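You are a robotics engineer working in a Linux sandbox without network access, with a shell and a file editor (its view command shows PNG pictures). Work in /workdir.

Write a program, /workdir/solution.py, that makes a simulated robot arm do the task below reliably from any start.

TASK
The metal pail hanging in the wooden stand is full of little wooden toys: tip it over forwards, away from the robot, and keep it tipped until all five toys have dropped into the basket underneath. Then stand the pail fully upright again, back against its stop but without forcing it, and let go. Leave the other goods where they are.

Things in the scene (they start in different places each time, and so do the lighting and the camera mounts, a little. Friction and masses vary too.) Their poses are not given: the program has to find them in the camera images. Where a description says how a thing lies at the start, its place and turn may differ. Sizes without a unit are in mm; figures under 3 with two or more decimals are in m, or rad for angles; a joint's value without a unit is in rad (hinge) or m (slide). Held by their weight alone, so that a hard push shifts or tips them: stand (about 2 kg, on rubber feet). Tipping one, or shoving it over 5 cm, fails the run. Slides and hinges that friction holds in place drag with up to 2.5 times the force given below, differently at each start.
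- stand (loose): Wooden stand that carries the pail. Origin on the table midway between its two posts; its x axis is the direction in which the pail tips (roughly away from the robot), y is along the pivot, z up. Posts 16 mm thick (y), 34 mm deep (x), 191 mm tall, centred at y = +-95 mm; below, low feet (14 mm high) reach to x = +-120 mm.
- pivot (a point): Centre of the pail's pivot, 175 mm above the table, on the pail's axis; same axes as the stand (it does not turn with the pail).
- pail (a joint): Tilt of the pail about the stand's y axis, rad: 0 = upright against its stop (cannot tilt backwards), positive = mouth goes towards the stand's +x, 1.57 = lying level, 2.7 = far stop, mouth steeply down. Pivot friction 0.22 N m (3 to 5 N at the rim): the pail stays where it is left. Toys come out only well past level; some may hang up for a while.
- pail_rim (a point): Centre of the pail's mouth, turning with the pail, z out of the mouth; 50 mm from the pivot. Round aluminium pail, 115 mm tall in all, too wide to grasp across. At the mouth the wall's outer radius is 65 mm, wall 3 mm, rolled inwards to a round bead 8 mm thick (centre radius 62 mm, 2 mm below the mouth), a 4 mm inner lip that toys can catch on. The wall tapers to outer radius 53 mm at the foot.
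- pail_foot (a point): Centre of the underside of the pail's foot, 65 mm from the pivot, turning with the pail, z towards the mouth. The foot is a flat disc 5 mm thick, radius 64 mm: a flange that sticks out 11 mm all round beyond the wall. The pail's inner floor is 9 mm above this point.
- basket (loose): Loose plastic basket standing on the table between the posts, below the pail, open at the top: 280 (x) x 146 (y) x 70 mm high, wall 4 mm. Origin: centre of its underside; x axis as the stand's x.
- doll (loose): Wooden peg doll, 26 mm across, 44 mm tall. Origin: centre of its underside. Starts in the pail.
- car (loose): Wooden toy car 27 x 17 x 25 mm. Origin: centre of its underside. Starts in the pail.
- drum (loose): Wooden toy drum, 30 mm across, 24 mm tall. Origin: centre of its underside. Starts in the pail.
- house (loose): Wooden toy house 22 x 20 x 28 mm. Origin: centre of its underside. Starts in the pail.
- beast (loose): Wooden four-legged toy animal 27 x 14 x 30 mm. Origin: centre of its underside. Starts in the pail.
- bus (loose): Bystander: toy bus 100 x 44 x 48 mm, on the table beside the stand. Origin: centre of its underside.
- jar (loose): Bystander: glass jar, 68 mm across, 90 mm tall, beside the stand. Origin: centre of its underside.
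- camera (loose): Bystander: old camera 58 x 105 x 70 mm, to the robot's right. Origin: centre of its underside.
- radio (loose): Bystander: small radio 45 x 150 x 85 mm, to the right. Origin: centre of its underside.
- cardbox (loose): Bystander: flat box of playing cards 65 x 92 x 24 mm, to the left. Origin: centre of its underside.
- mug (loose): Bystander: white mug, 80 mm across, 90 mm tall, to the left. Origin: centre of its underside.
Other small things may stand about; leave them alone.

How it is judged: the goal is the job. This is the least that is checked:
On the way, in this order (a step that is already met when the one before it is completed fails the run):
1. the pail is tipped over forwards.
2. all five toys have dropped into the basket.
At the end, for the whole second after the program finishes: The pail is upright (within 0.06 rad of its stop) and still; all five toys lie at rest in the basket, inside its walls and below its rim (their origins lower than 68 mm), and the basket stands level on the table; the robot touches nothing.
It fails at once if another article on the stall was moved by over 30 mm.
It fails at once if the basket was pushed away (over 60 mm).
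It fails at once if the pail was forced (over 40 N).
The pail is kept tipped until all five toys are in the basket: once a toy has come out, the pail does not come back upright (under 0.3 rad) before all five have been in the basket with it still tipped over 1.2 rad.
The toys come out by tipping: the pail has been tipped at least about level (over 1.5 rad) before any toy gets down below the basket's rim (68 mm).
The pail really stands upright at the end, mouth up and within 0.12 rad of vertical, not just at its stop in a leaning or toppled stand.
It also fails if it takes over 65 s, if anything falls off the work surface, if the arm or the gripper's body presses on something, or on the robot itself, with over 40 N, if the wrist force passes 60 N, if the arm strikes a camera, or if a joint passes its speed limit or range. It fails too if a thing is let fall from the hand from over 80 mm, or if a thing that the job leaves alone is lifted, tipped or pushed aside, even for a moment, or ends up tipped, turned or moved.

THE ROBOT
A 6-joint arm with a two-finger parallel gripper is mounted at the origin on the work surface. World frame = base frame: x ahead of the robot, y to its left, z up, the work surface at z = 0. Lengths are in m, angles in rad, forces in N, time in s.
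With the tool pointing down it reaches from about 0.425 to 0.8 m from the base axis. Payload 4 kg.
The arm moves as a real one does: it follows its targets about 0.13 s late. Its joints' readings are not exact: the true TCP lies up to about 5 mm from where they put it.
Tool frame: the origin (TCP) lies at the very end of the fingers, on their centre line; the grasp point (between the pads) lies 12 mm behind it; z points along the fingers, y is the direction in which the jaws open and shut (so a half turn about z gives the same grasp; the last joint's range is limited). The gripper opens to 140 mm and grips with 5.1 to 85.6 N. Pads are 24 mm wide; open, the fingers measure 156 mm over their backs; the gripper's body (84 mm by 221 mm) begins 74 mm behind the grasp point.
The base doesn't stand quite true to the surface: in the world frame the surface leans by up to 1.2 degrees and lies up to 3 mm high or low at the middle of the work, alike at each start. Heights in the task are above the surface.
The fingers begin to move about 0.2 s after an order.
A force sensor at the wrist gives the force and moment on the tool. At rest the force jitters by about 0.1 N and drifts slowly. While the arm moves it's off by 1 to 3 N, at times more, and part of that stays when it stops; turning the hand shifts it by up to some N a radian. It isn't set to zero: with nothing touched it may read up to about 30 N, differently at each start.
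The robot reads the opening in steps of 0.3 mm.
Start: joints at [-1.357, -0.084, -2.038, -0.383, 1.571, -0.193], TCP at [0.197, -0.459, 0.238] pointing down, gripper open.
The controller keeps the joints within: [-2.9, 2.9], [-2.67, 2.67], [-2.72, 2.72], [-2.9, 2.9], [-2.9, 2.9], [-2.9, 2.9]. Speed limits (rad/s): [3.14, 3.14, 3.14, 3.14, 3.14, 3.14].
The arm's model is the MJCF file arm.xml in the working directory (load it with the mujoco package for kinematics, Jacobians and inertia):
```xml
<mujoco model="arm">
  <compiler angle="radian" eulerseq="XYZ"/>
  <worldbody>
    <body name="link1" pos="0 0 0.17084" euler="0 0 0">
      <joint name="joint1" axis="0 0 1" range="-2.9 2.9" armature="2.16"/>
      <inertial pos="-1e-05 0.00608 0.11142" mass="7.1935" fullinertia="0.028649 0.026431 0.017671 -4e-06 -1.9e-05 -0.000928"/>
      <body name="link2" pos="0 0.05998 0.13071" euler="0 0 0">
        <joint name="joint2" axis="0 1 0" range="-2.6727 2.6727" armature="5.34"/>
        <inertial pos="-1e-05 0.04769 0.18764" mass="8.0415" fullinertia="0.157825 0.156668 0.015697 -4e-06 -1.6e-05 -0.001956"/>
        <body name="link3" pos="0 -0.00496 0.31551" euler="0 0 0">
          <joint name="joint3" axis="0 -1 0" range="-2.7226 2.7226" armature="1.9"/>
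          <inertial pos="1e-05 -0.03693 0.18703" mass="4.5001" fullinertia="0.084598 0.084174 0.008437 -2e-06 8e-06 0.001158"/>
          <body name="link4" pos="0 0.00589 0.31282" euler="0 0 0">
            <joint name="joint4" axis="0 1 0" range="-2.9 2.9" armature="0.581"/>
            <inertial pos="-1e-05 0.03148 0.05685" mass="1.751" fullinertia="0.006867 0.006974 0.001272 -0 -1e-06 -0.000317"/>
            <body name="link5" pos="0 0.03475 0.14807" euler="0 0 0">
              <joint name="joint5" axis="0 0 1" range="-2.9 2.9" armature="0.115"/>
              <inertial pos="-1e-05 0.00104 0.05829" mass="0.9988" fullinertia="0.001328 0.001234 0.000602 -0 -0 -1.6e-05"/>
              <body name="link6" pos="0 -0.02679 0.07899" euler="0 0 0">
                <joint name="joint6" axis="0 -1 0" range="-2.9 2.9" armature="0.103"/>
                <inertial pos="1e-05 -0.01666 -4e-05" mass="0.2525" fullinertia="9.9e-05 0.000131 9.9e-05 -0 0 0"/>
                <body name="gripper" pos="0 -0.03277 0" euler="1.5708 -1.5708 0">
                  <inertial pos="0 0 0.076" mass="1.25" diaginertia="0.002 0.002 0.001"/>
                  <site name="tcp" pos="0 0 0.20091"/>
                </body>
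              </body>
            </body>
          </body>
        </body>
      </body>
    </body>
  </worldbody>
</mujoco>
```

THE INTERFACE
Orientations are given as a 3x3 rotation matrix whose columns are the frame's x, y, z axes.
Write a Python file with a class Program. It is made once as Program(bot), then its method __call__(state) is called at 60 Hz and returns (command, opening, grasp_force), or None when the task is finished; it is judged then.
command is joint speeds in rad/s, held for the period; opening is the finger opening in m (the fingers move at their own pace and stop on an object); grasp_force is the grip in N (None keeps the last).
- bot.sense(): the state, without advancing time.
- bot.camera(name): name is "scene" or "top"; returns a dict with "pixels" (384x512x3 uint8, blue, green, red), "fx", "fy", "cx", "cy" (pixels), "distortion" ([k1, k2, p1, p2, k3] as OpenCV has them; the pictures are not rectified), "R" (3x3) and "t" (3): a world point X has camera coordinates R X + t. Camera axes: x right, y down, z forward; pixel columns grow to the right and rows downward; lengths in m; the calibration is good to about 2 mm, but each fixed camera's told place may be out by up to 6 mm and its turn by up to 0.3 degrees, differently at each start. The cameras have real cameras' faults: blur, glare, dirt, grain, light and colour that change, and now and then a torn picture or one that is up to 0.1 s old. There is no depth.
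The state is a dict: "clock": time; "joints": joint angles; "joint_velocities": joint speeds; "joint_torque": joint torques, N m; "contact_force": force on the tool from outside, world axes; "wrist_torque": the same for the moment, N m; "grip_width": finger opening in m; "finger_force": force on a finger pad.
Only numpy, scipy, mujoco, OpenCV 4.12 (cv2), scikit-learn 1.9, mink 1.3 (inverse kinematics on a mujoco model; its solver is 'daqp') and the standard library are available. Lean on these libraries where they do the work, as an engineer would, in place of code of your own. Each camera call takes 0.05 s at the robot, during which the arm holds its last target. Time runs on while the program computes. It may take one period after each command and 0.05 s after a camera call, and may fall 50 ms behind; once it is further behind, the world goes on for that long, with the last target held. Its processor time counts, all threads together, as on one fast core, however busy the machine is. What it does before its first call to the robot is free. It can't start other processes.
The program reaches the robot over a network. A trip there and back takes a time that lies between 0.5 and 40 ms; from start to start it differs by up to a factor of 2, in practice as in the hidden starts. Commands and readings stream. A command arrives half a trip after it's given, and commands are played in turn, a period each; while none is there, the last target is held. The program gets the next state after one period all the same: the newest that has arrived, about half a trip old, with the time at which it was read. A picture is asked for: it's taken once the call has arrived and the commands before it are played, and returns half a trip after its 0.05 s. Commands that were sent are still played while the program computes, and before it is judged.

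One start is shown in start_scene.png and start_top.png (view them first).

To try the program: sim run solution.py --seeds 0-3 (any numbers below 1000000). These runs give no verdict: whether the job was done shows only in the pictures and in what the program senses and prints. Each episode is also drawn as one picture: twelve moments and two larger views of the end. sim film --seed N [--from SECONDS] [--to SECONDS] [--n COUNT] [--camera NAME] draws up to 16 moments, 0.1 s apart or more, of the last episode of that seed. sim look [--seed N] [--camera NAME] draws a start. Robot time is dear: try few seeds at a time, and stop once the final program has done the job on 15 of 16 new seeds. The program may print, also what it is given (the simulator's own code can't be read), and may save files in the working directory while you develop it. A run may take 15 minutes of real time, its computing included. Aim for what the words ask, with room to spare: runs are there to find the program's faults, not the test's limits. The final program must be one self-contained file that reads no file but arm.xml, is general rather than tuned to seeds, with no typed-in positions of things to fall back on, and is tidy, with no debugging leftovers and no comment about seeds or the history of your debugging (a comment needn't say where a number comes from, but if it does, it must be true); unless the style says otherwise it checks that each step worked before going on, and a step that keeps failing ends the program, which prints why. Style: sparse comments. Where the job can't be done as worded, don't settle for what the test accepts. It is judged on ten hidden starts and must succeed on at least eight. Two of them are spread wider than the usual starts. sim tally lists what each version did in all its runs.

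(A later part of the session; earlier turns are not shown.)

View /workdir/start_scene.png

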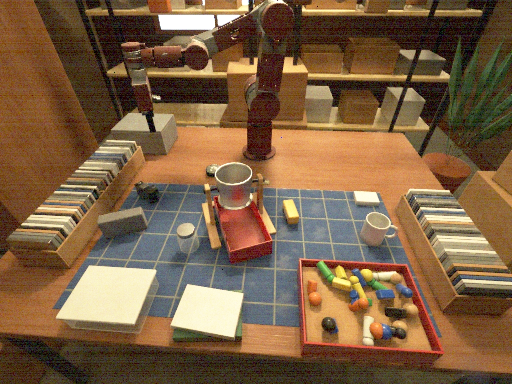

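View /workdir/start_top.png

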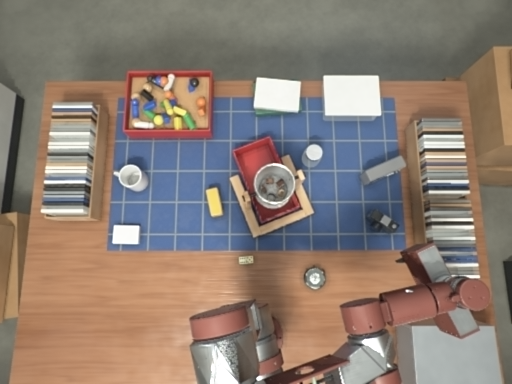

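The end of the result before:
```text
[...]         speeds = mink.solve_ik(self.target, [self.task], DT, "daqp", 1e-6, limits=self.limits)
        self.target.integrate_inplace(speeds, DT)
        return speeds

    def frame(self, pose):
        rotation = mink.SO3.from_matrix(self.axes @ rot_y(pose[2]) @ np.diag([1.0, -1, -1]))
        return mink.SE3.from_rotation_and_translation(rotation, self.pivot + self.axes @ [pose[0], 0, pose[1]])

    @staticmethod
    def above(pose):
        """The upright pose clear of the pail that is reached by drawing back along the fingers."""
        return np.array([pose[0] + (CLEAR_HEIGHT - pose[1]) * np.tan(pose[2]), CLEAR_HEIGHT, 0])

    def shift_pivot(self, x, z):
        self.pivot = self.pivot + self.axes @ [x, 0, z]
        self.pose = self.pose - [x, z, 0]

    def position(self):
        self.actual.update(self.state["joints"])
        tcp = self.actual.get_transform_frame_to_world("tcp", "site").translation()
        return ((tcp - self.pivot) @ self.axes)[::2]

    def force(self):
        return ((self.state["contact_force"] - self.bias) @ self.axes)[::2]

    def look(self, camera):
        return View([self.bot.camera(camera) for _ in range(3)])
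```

```bash
cd /workdir; sim run solution.py --seeds 100-107 | tee dev/final1.txt
```

```text
seed 100: ran (42.19 s, 0.2 s of it while the program computed)
  peaks (forces smoothed over 0.04 s; joint_speed as a share of its limit): {'wrist_N': 10.82, 'joint_speed': 0.65}
  printed:
    Done: the pail is empty and upright.
seed 101: ran (42.35 s, 0.23 s of it while the program computed)
  peaks (forces smoothed over 0.04 s; joint_speed as a share of its limit): {'wrist_N': 10.77, 'joint_speed': 0.5}
  printed:
    Done: the pail is empty and upright.
seed 102: ran (41.85 s, 0.19 s of it while the program computed)
  peaks (forces smoothed over 0.04 s; joint_speed as a share of its limit): {'wrist_N': 10.84, 'joint_speed': 0.62}
  printed:
    Done: the pail is empty and upright.
seed 103: ran (42.04 s, 0.19 s of it while the program computed)
  peaks (forces smoothed over 0.04 s; joint_speed as a share of its limit): {'wrist_N': 11.11, 'joint_speed': 0.45}
  printed:
    Done: the pail is empty and upright.
seed 104: ran (42.84 s, 0.21 s of it while the program computed)
  peaks (forces smoothed over 0.04 s; joint_speed as a share of its limit): {'wrist_N': 8.95, 'joint_speed': 0.36}
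  printed:
    Done: the pail is empty and upright.
seed 105: ran (42.44 s, 0.23 s of it while the program computed)
  peaks (forces smoothed over 0.04 s; joint_speed as a share of its limit): {'wrist_N': 10.41, 'joint_speed': 0.63}
  printed:
    Done: the pail is empty and upright.
seed 106: ran (42.54 s, 0.2 s of it while the program computed)
  peaks (forces smoothed over 0.04 s; joint_speed as a share of its limit): {'wrist_N': 12.39, 'joint_speed': 0.6}
  printed:
    Done: the pail is empty and upright.
seed 107: ran (42.27 s, 0.18 s of it while the program computed)
  peaks (forces smoothed over 0.04 s; joint_speed as a share of its limit): {'wrist_N': 11.32, 'joint_speed': 0.58}
  printed:
    Done: the pail is empty and upright.
seed 100 drawn, picture: /workdir/pics/film_47_100.png
seed 101 drawn, picture: /workdir/pics/film_47_101.png
seed 102 drawn, picture: /workdir/pics/film_47_102.png
seed 103 drawn, picture: /workdir/pics/film_47_103.png
seed 104 drawn, picture: /workdir/pics/film_47_104.png
seed 105 drawn, picture: /workdir/pics/film_47_105.png
seed 106 drawn, picture: /workdir/pics/film_47_106.png
seed 107 drawn, picture: /workdir/pics/film_47_107.png
8 run
```

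```bash
cd /workdir; cat > dev/ends.py <<'E'
import cv2,numpy as np,sys,glob
out=[]
for s in sys.argv[1:]:
    im=cv2.imread(sorted(glob.glob(f'pics/film_*_{s}.png'))[-1])
    a=im[675+130:675+320,210:410];b=im[675+165:675+355,790:990]
    o=cv2.resize(np.hstack([a,b]),None,fx=2.4,fy=2.4,interpolation=cv2.INTER_CUBIC);cv2.putText(o,s,(5,25),0,.9,(255,255,255),2);out.append(o)
cv2.imwrite('dev/z.png',np.vstack([np.hstack(out[i:i+2]) for i in range(0,len(out),2)]))
E
python dev/ends.py 100 101 102 103 104 105 106 107
```

View /workdir/dev/z.png

View /workdir/pics/film_47_106.png

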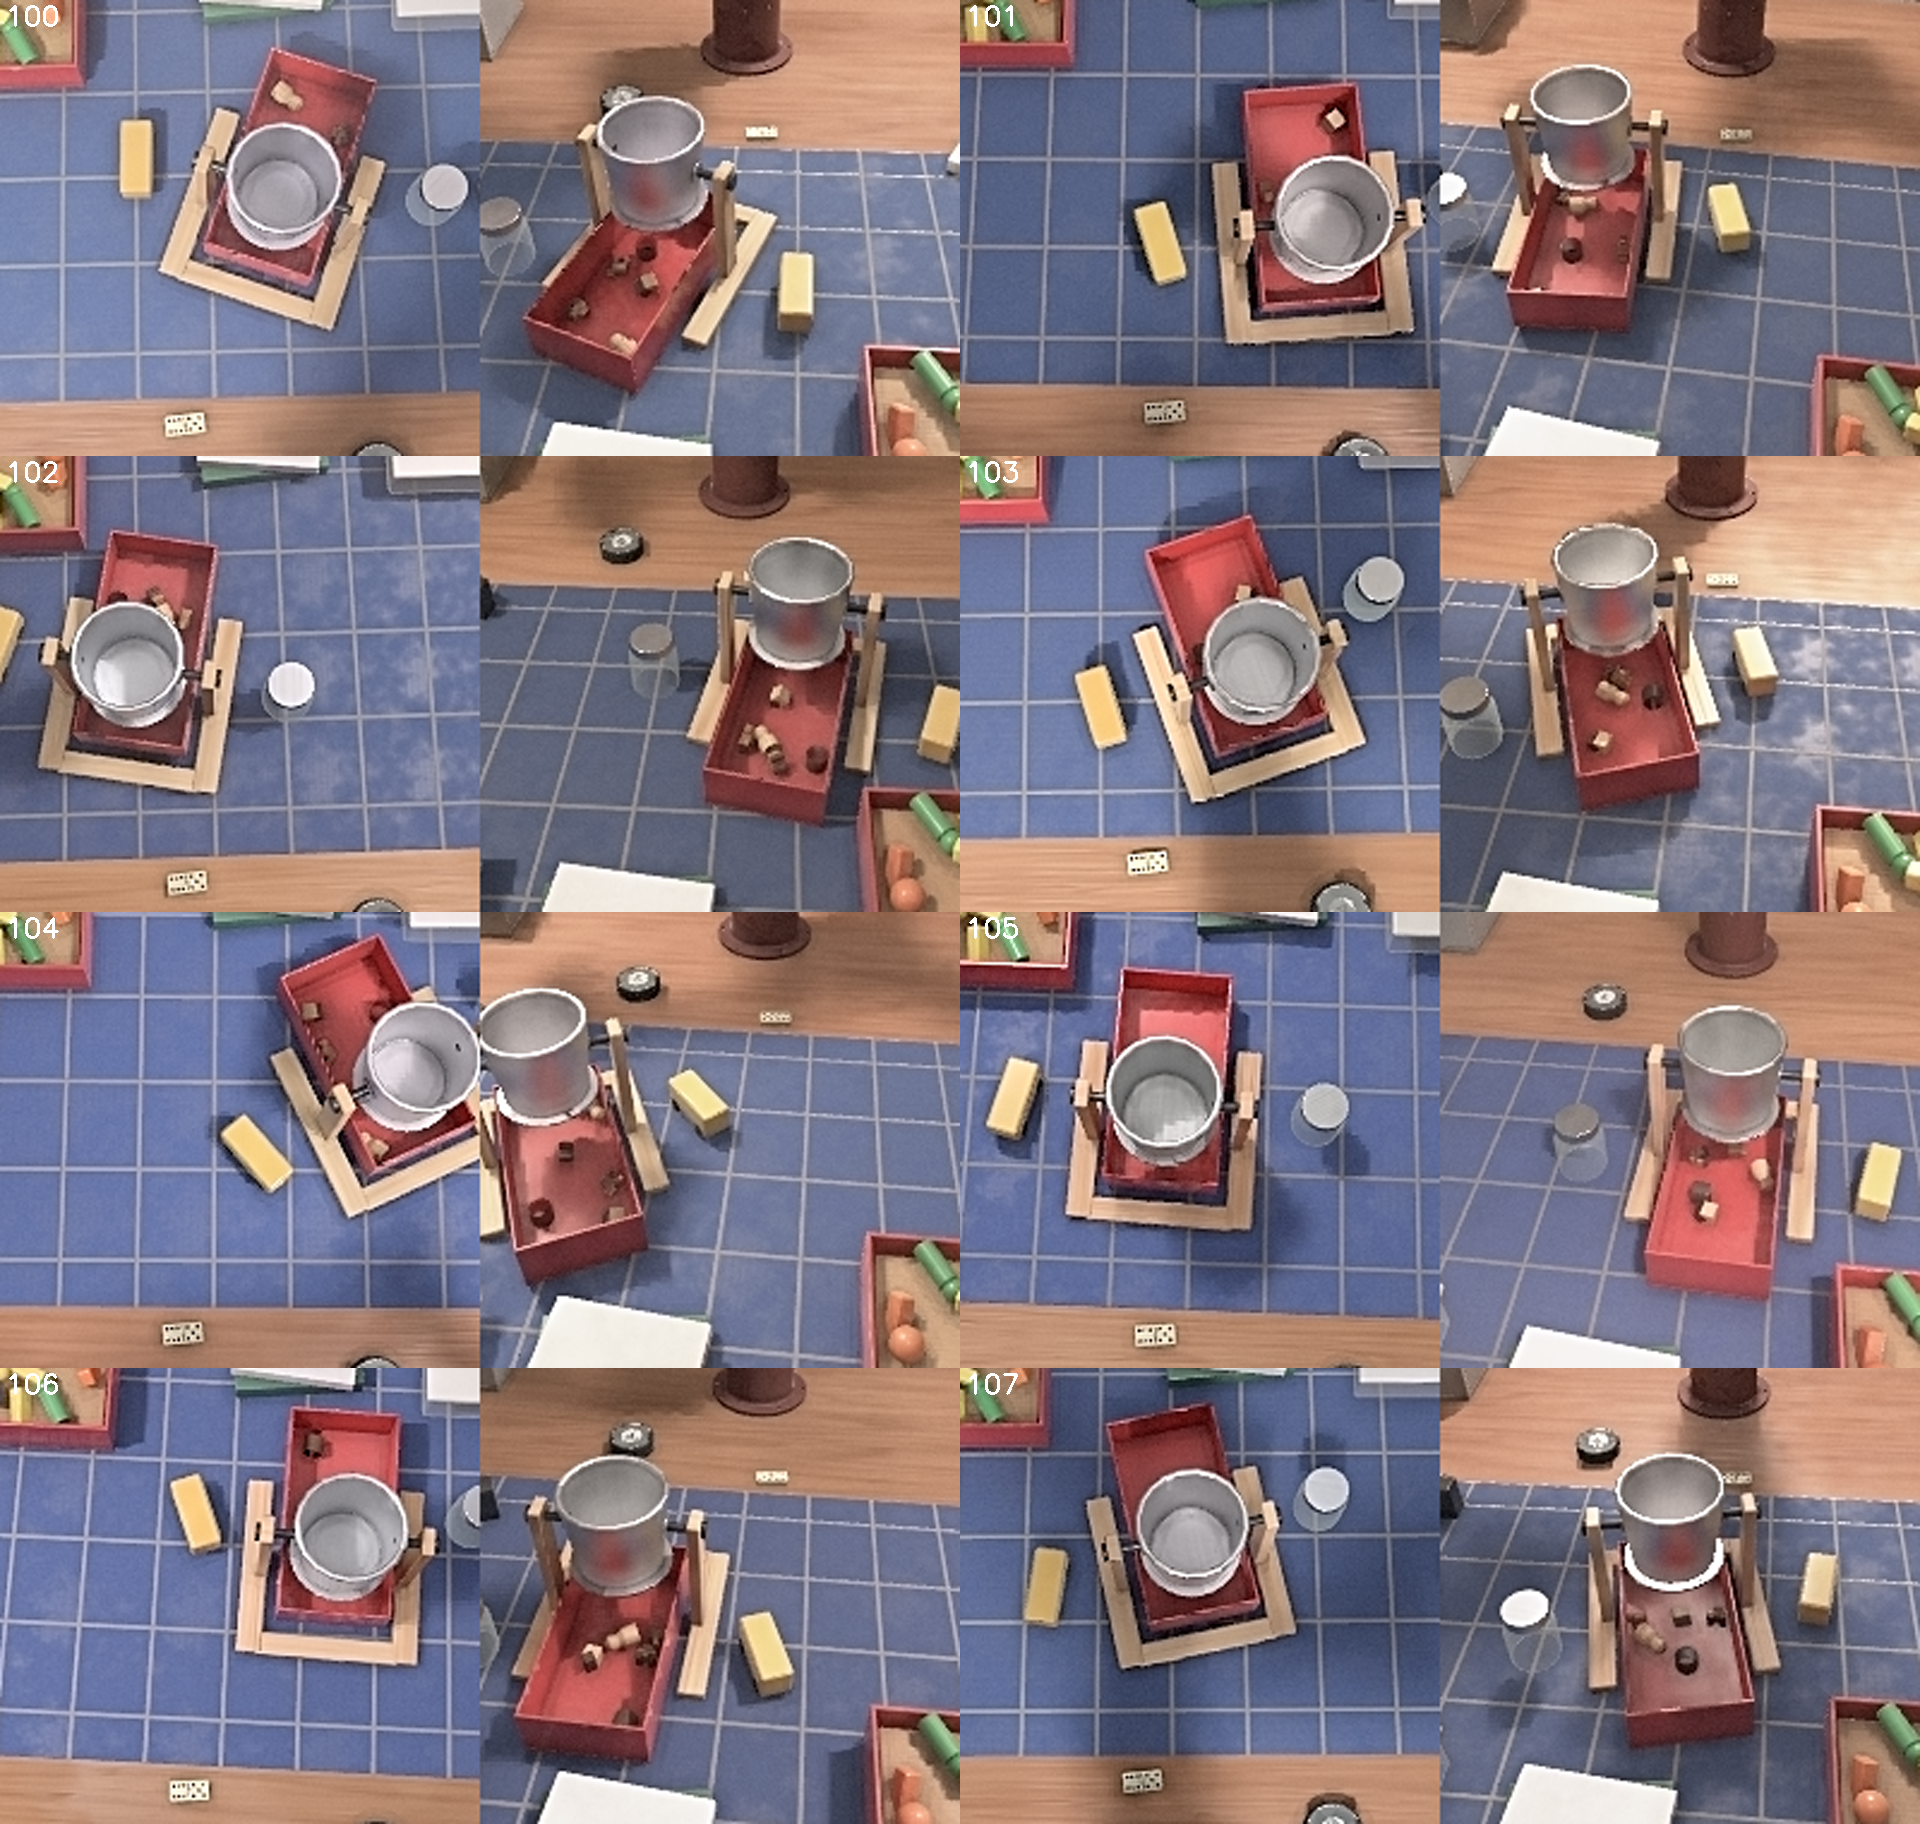

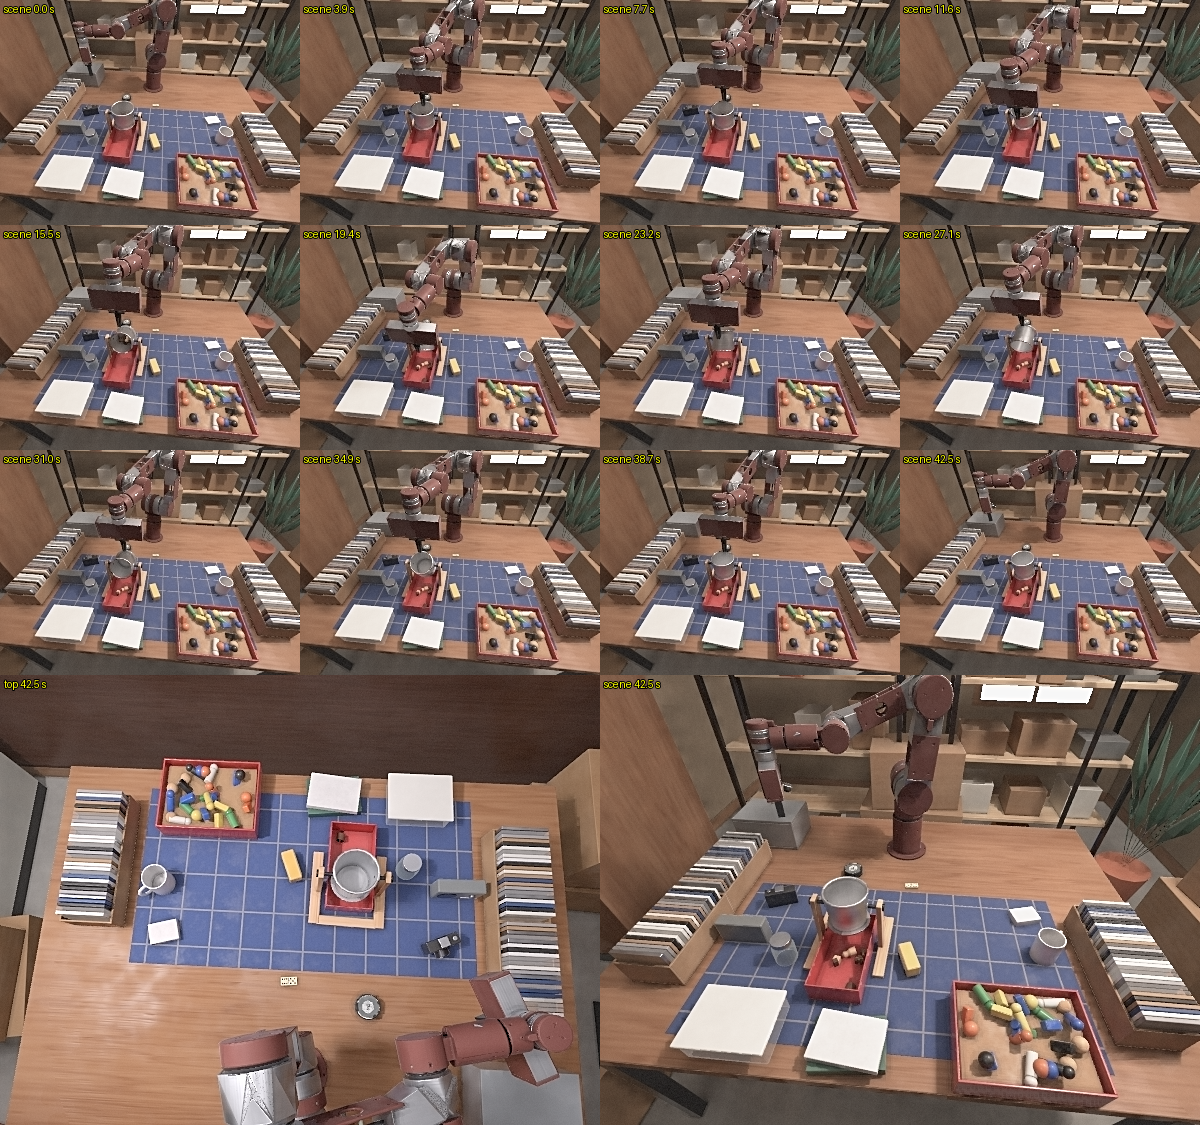

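```bash
cd /workdir; sim run solution.py --seeds 108-115 | grep -v drawn; python dev/ends.py 108 109 110 111 112 113 114 115; sim tally
```

View /workdir/dev/z.png

```text
seed 108: ran (41.82 s, 0.21 s of it while the program computed)
  peaks (forces smoothed over 0.04 s; joint_speed as a share of its limit): {'wrist_N': 11.37, 'joint_speed': 0.65}
  printed:
    Done: the pail is empty and upright.
seed 109: ran (42.32 s, 0.21 s of it while the program computed)
  peaks (forces smoothed over 0.04 s; joint_speed as a share of its limit): {'wrist_N': 10.58, 'joint_speed': 0.66}
  printed:
    Done: the pail is empty and upright.
seed 110: ran (42.28 s, 0.17 s of it while the program computed)
  peaks (forces smoothed over 0.04 s; joint_speed as a share of its limit): {'wrist_N': 10.93, 'joint_speed': 0.65}
  printed:
    Done: the pail is empty and upright.
seed 111: ran (41.74 s, 0.2 s of it while the program computed)
  peaks (forces smoothed over 0.04 s; joint_speed as a share of its limit): {'wrist_N': 10.65, 'joint_speed': 0.46}
  printed:
    Done: the pail is empty and upright.
seed 112: ran (41.85 s, 0.12 s of it while the program computed)
  peaks (forces smoothed over 0.04 s; joint_speed as a share of its limit): {'wrist_N': 9.36, 'joint_speed': 0.5}
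  printed:
    Done: the pail is empty and upright.
seed 113: ran (41.97 s, 0.2 s of it while the program computed)
  peaks (forces smoothed over 0.04 s; joint_speed as a share of its limit): {'wrist_N': 12.18, 'joint_speed': 0.53}
  printed:
    Done: the pail is empty and upright.
seed 114: ran (41.65 s, 0.16 s of it while the program computed)
  peaks (forces smoothed over 0.04 s; joint_speed as a share of its limit): {'wrist_N': 11.17, 'joint_speed': 0.45}
  printed:
    Done: the pail is empty and upright.
seed 115: ran (41.98 s, 0.2 s of it while the program computed)
  peaks (forces smoothed over 0.04 s; joint_speed as a share of its limit): {'wrist_N': 10.65, 'joint_speed': 0.48}
  printed:
    Done: the pail is empty and upright.
8 run
versions 1-1: 2 runs
version 2, dev/cap.py: 14 runs, on seeds 2-15; peak wrist force 0 N, highest fall 0 mm, largest shift of a thing to be left alone 0 mm
version 3, dev/t1.py: 1 runs, on seeds 9; peak wrist force 7 N, highest fall 0 mm, largest shift of a thing to be left alone 0 mm
version 4, dev/t1.py: 1 runs, on seeds 9; peak wrist force 11 N, highest fall 1 mm, largest shift of a thing to be left alone 0 mm
version 5, dev/t1.py: 1 runs, on seeds 9; peak wrist force 22 N, highest fall 97 mm, largest shift of a thing to be left alone 0 mm
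version 6, dev/t2.py: 1 runs, on seeds 9; peak wrist force 6 N, highest fall 0 mm, largest shift of a thing to be left alone 0 mm
version 7, dev/t1.py: 1 runs, on seeds 9; peak wrist force 15 N, highest fall 92 mm, largest shift of a thing to be left alone 0 mm
version 8, dev/t1.py: 4 runs, on seeds 7,10-12; peak wrist force 16 N, highest fall 127 mm, largest shift of a thing to be left alone 0 mm
version 9, dev/t2.py: 4 runs, on seeds 0,6,13-14; peak wrist force 15 N, highest fall 116 mm, largest shift of a thing to be left alone 0 mm
version 10, dev/t2.py: 4 runs, on seeds 0,6,8,15; peak wrist force 11 N, highest fall 109 mm, largest shift of a thing to be left alone 0 mm
version 11, dev/t1.py: 4 runs, on seeds 1-2,4-5; peak wrist force 12 N, highest fall 92 mm, largest shift of a thing to be left alone 0 mm
version 12, dev/t2.py: 2 runs, on seeds 0,8; peak wrist force 11 N, highest fall 120 mm, largest shift of a thing to be left alone 0 mm
version 13, solution.py as it stands: 16 runs, on seeds 100-115; peak wrist force 12 N, highest fall 105 mm, largest shift of a thing to be left alone 0 mm
```

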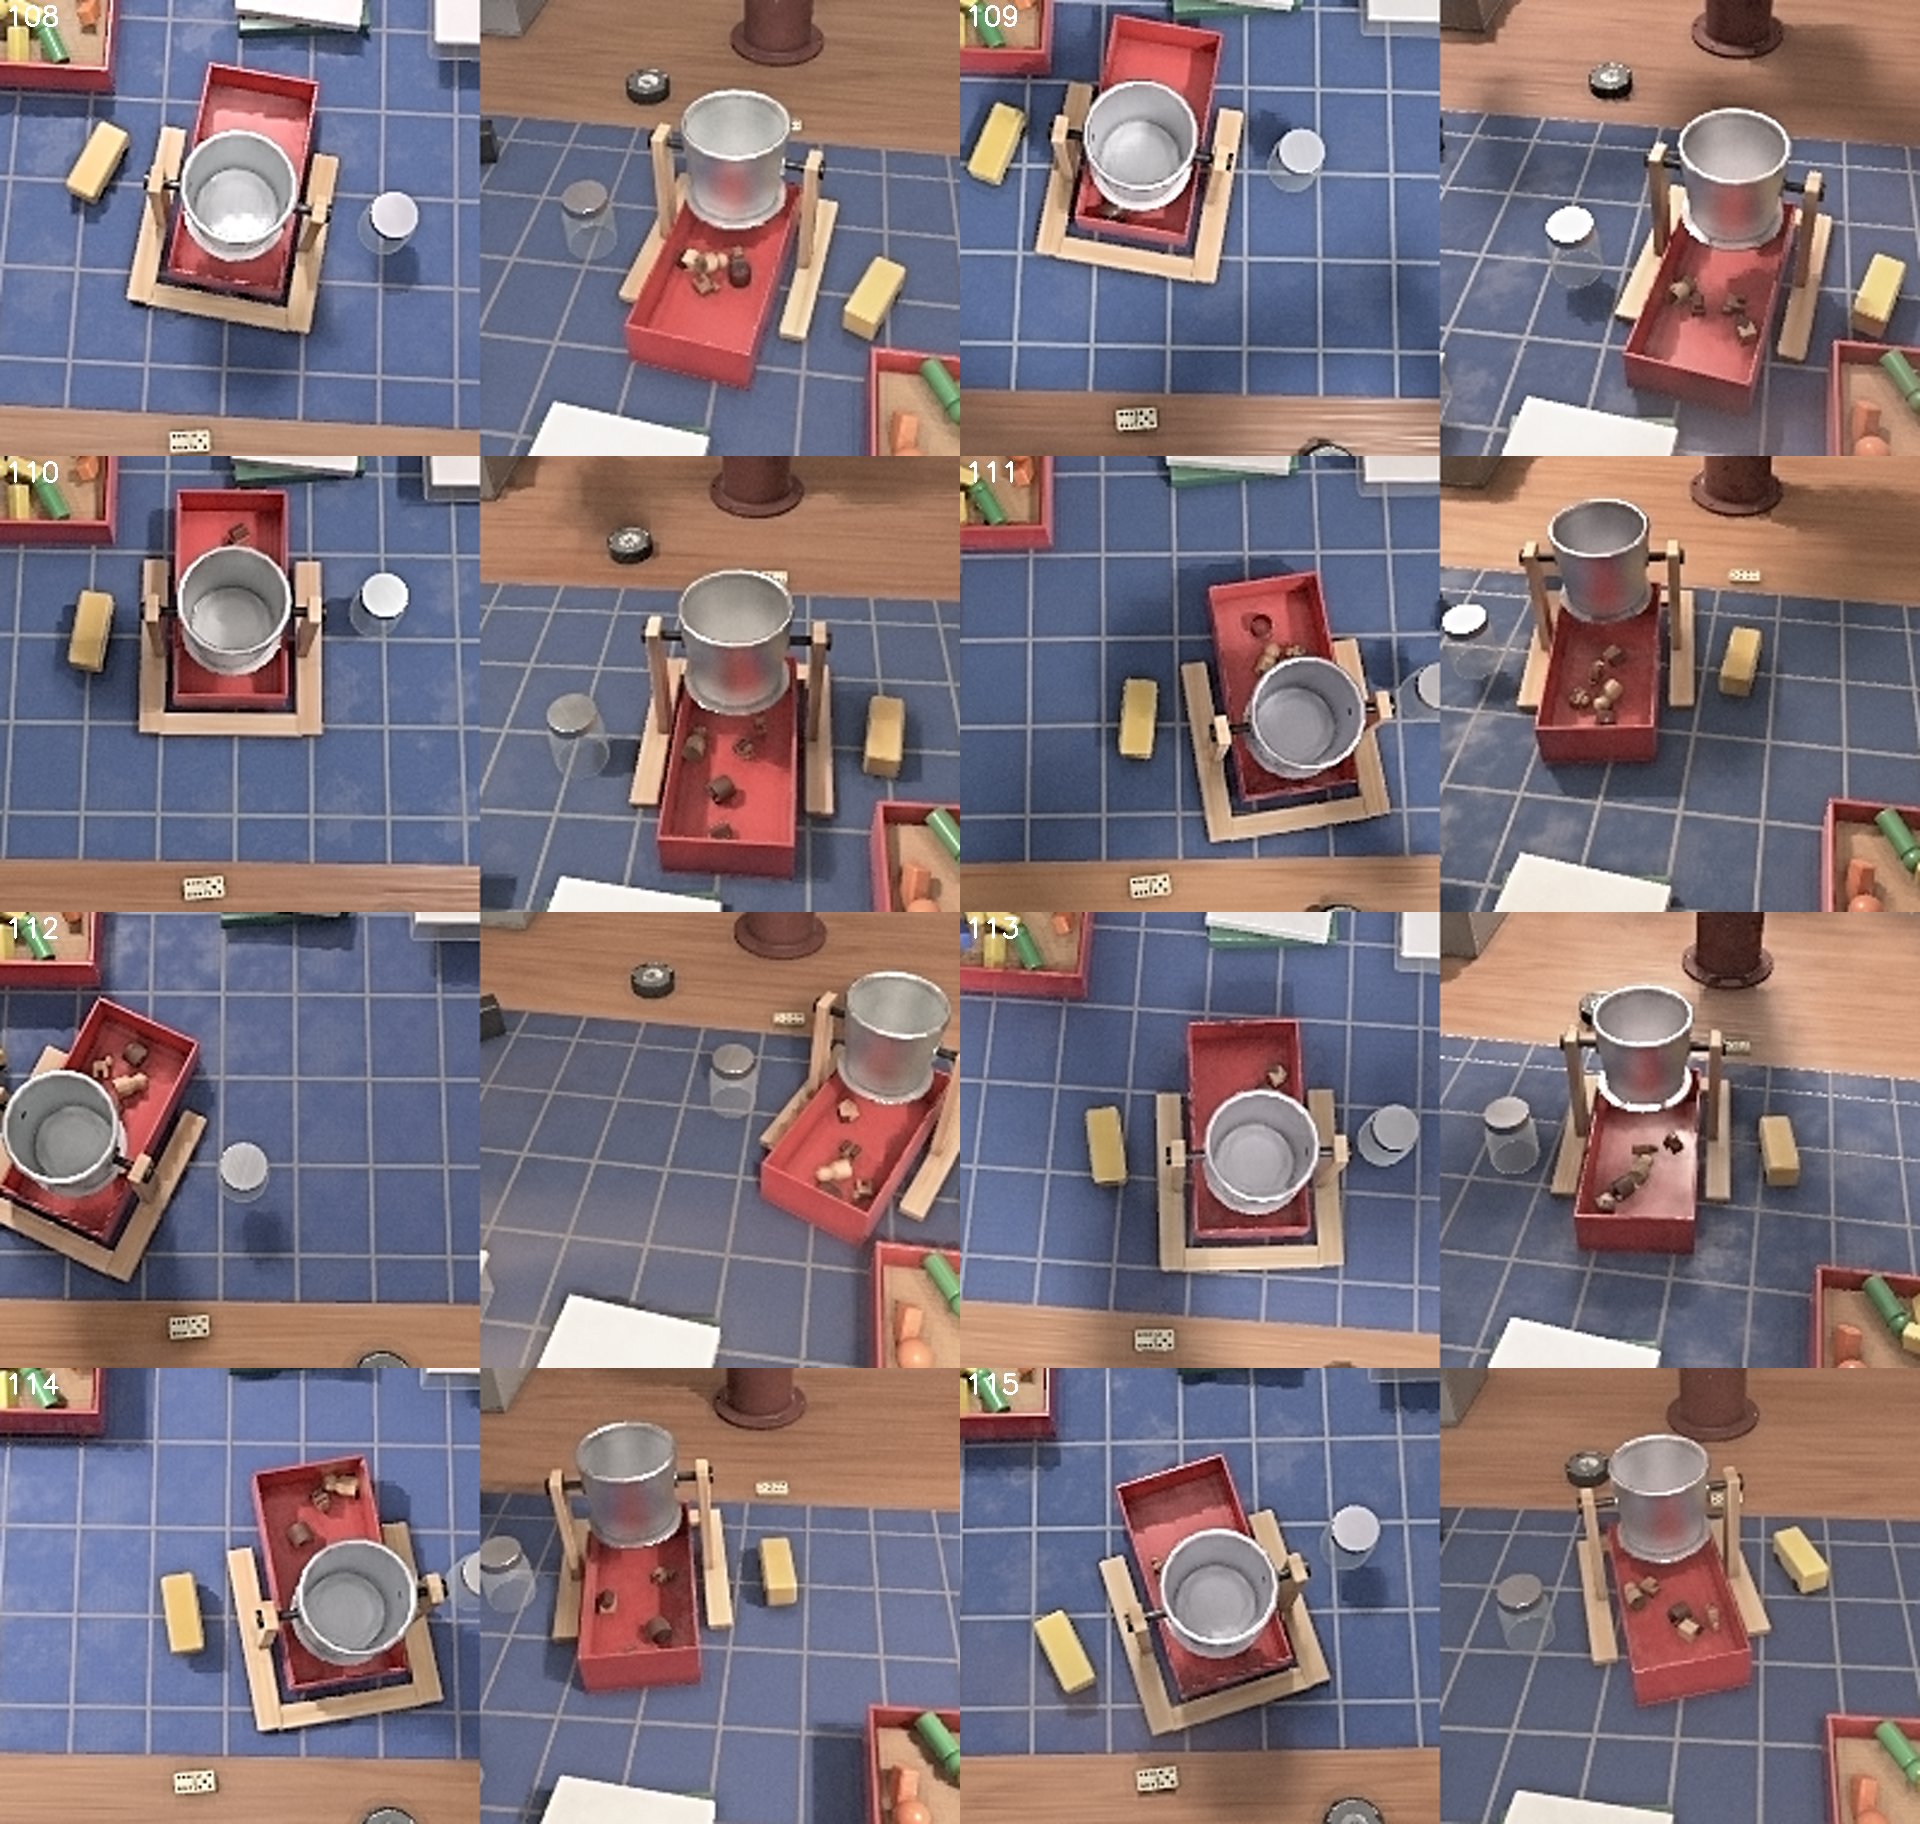

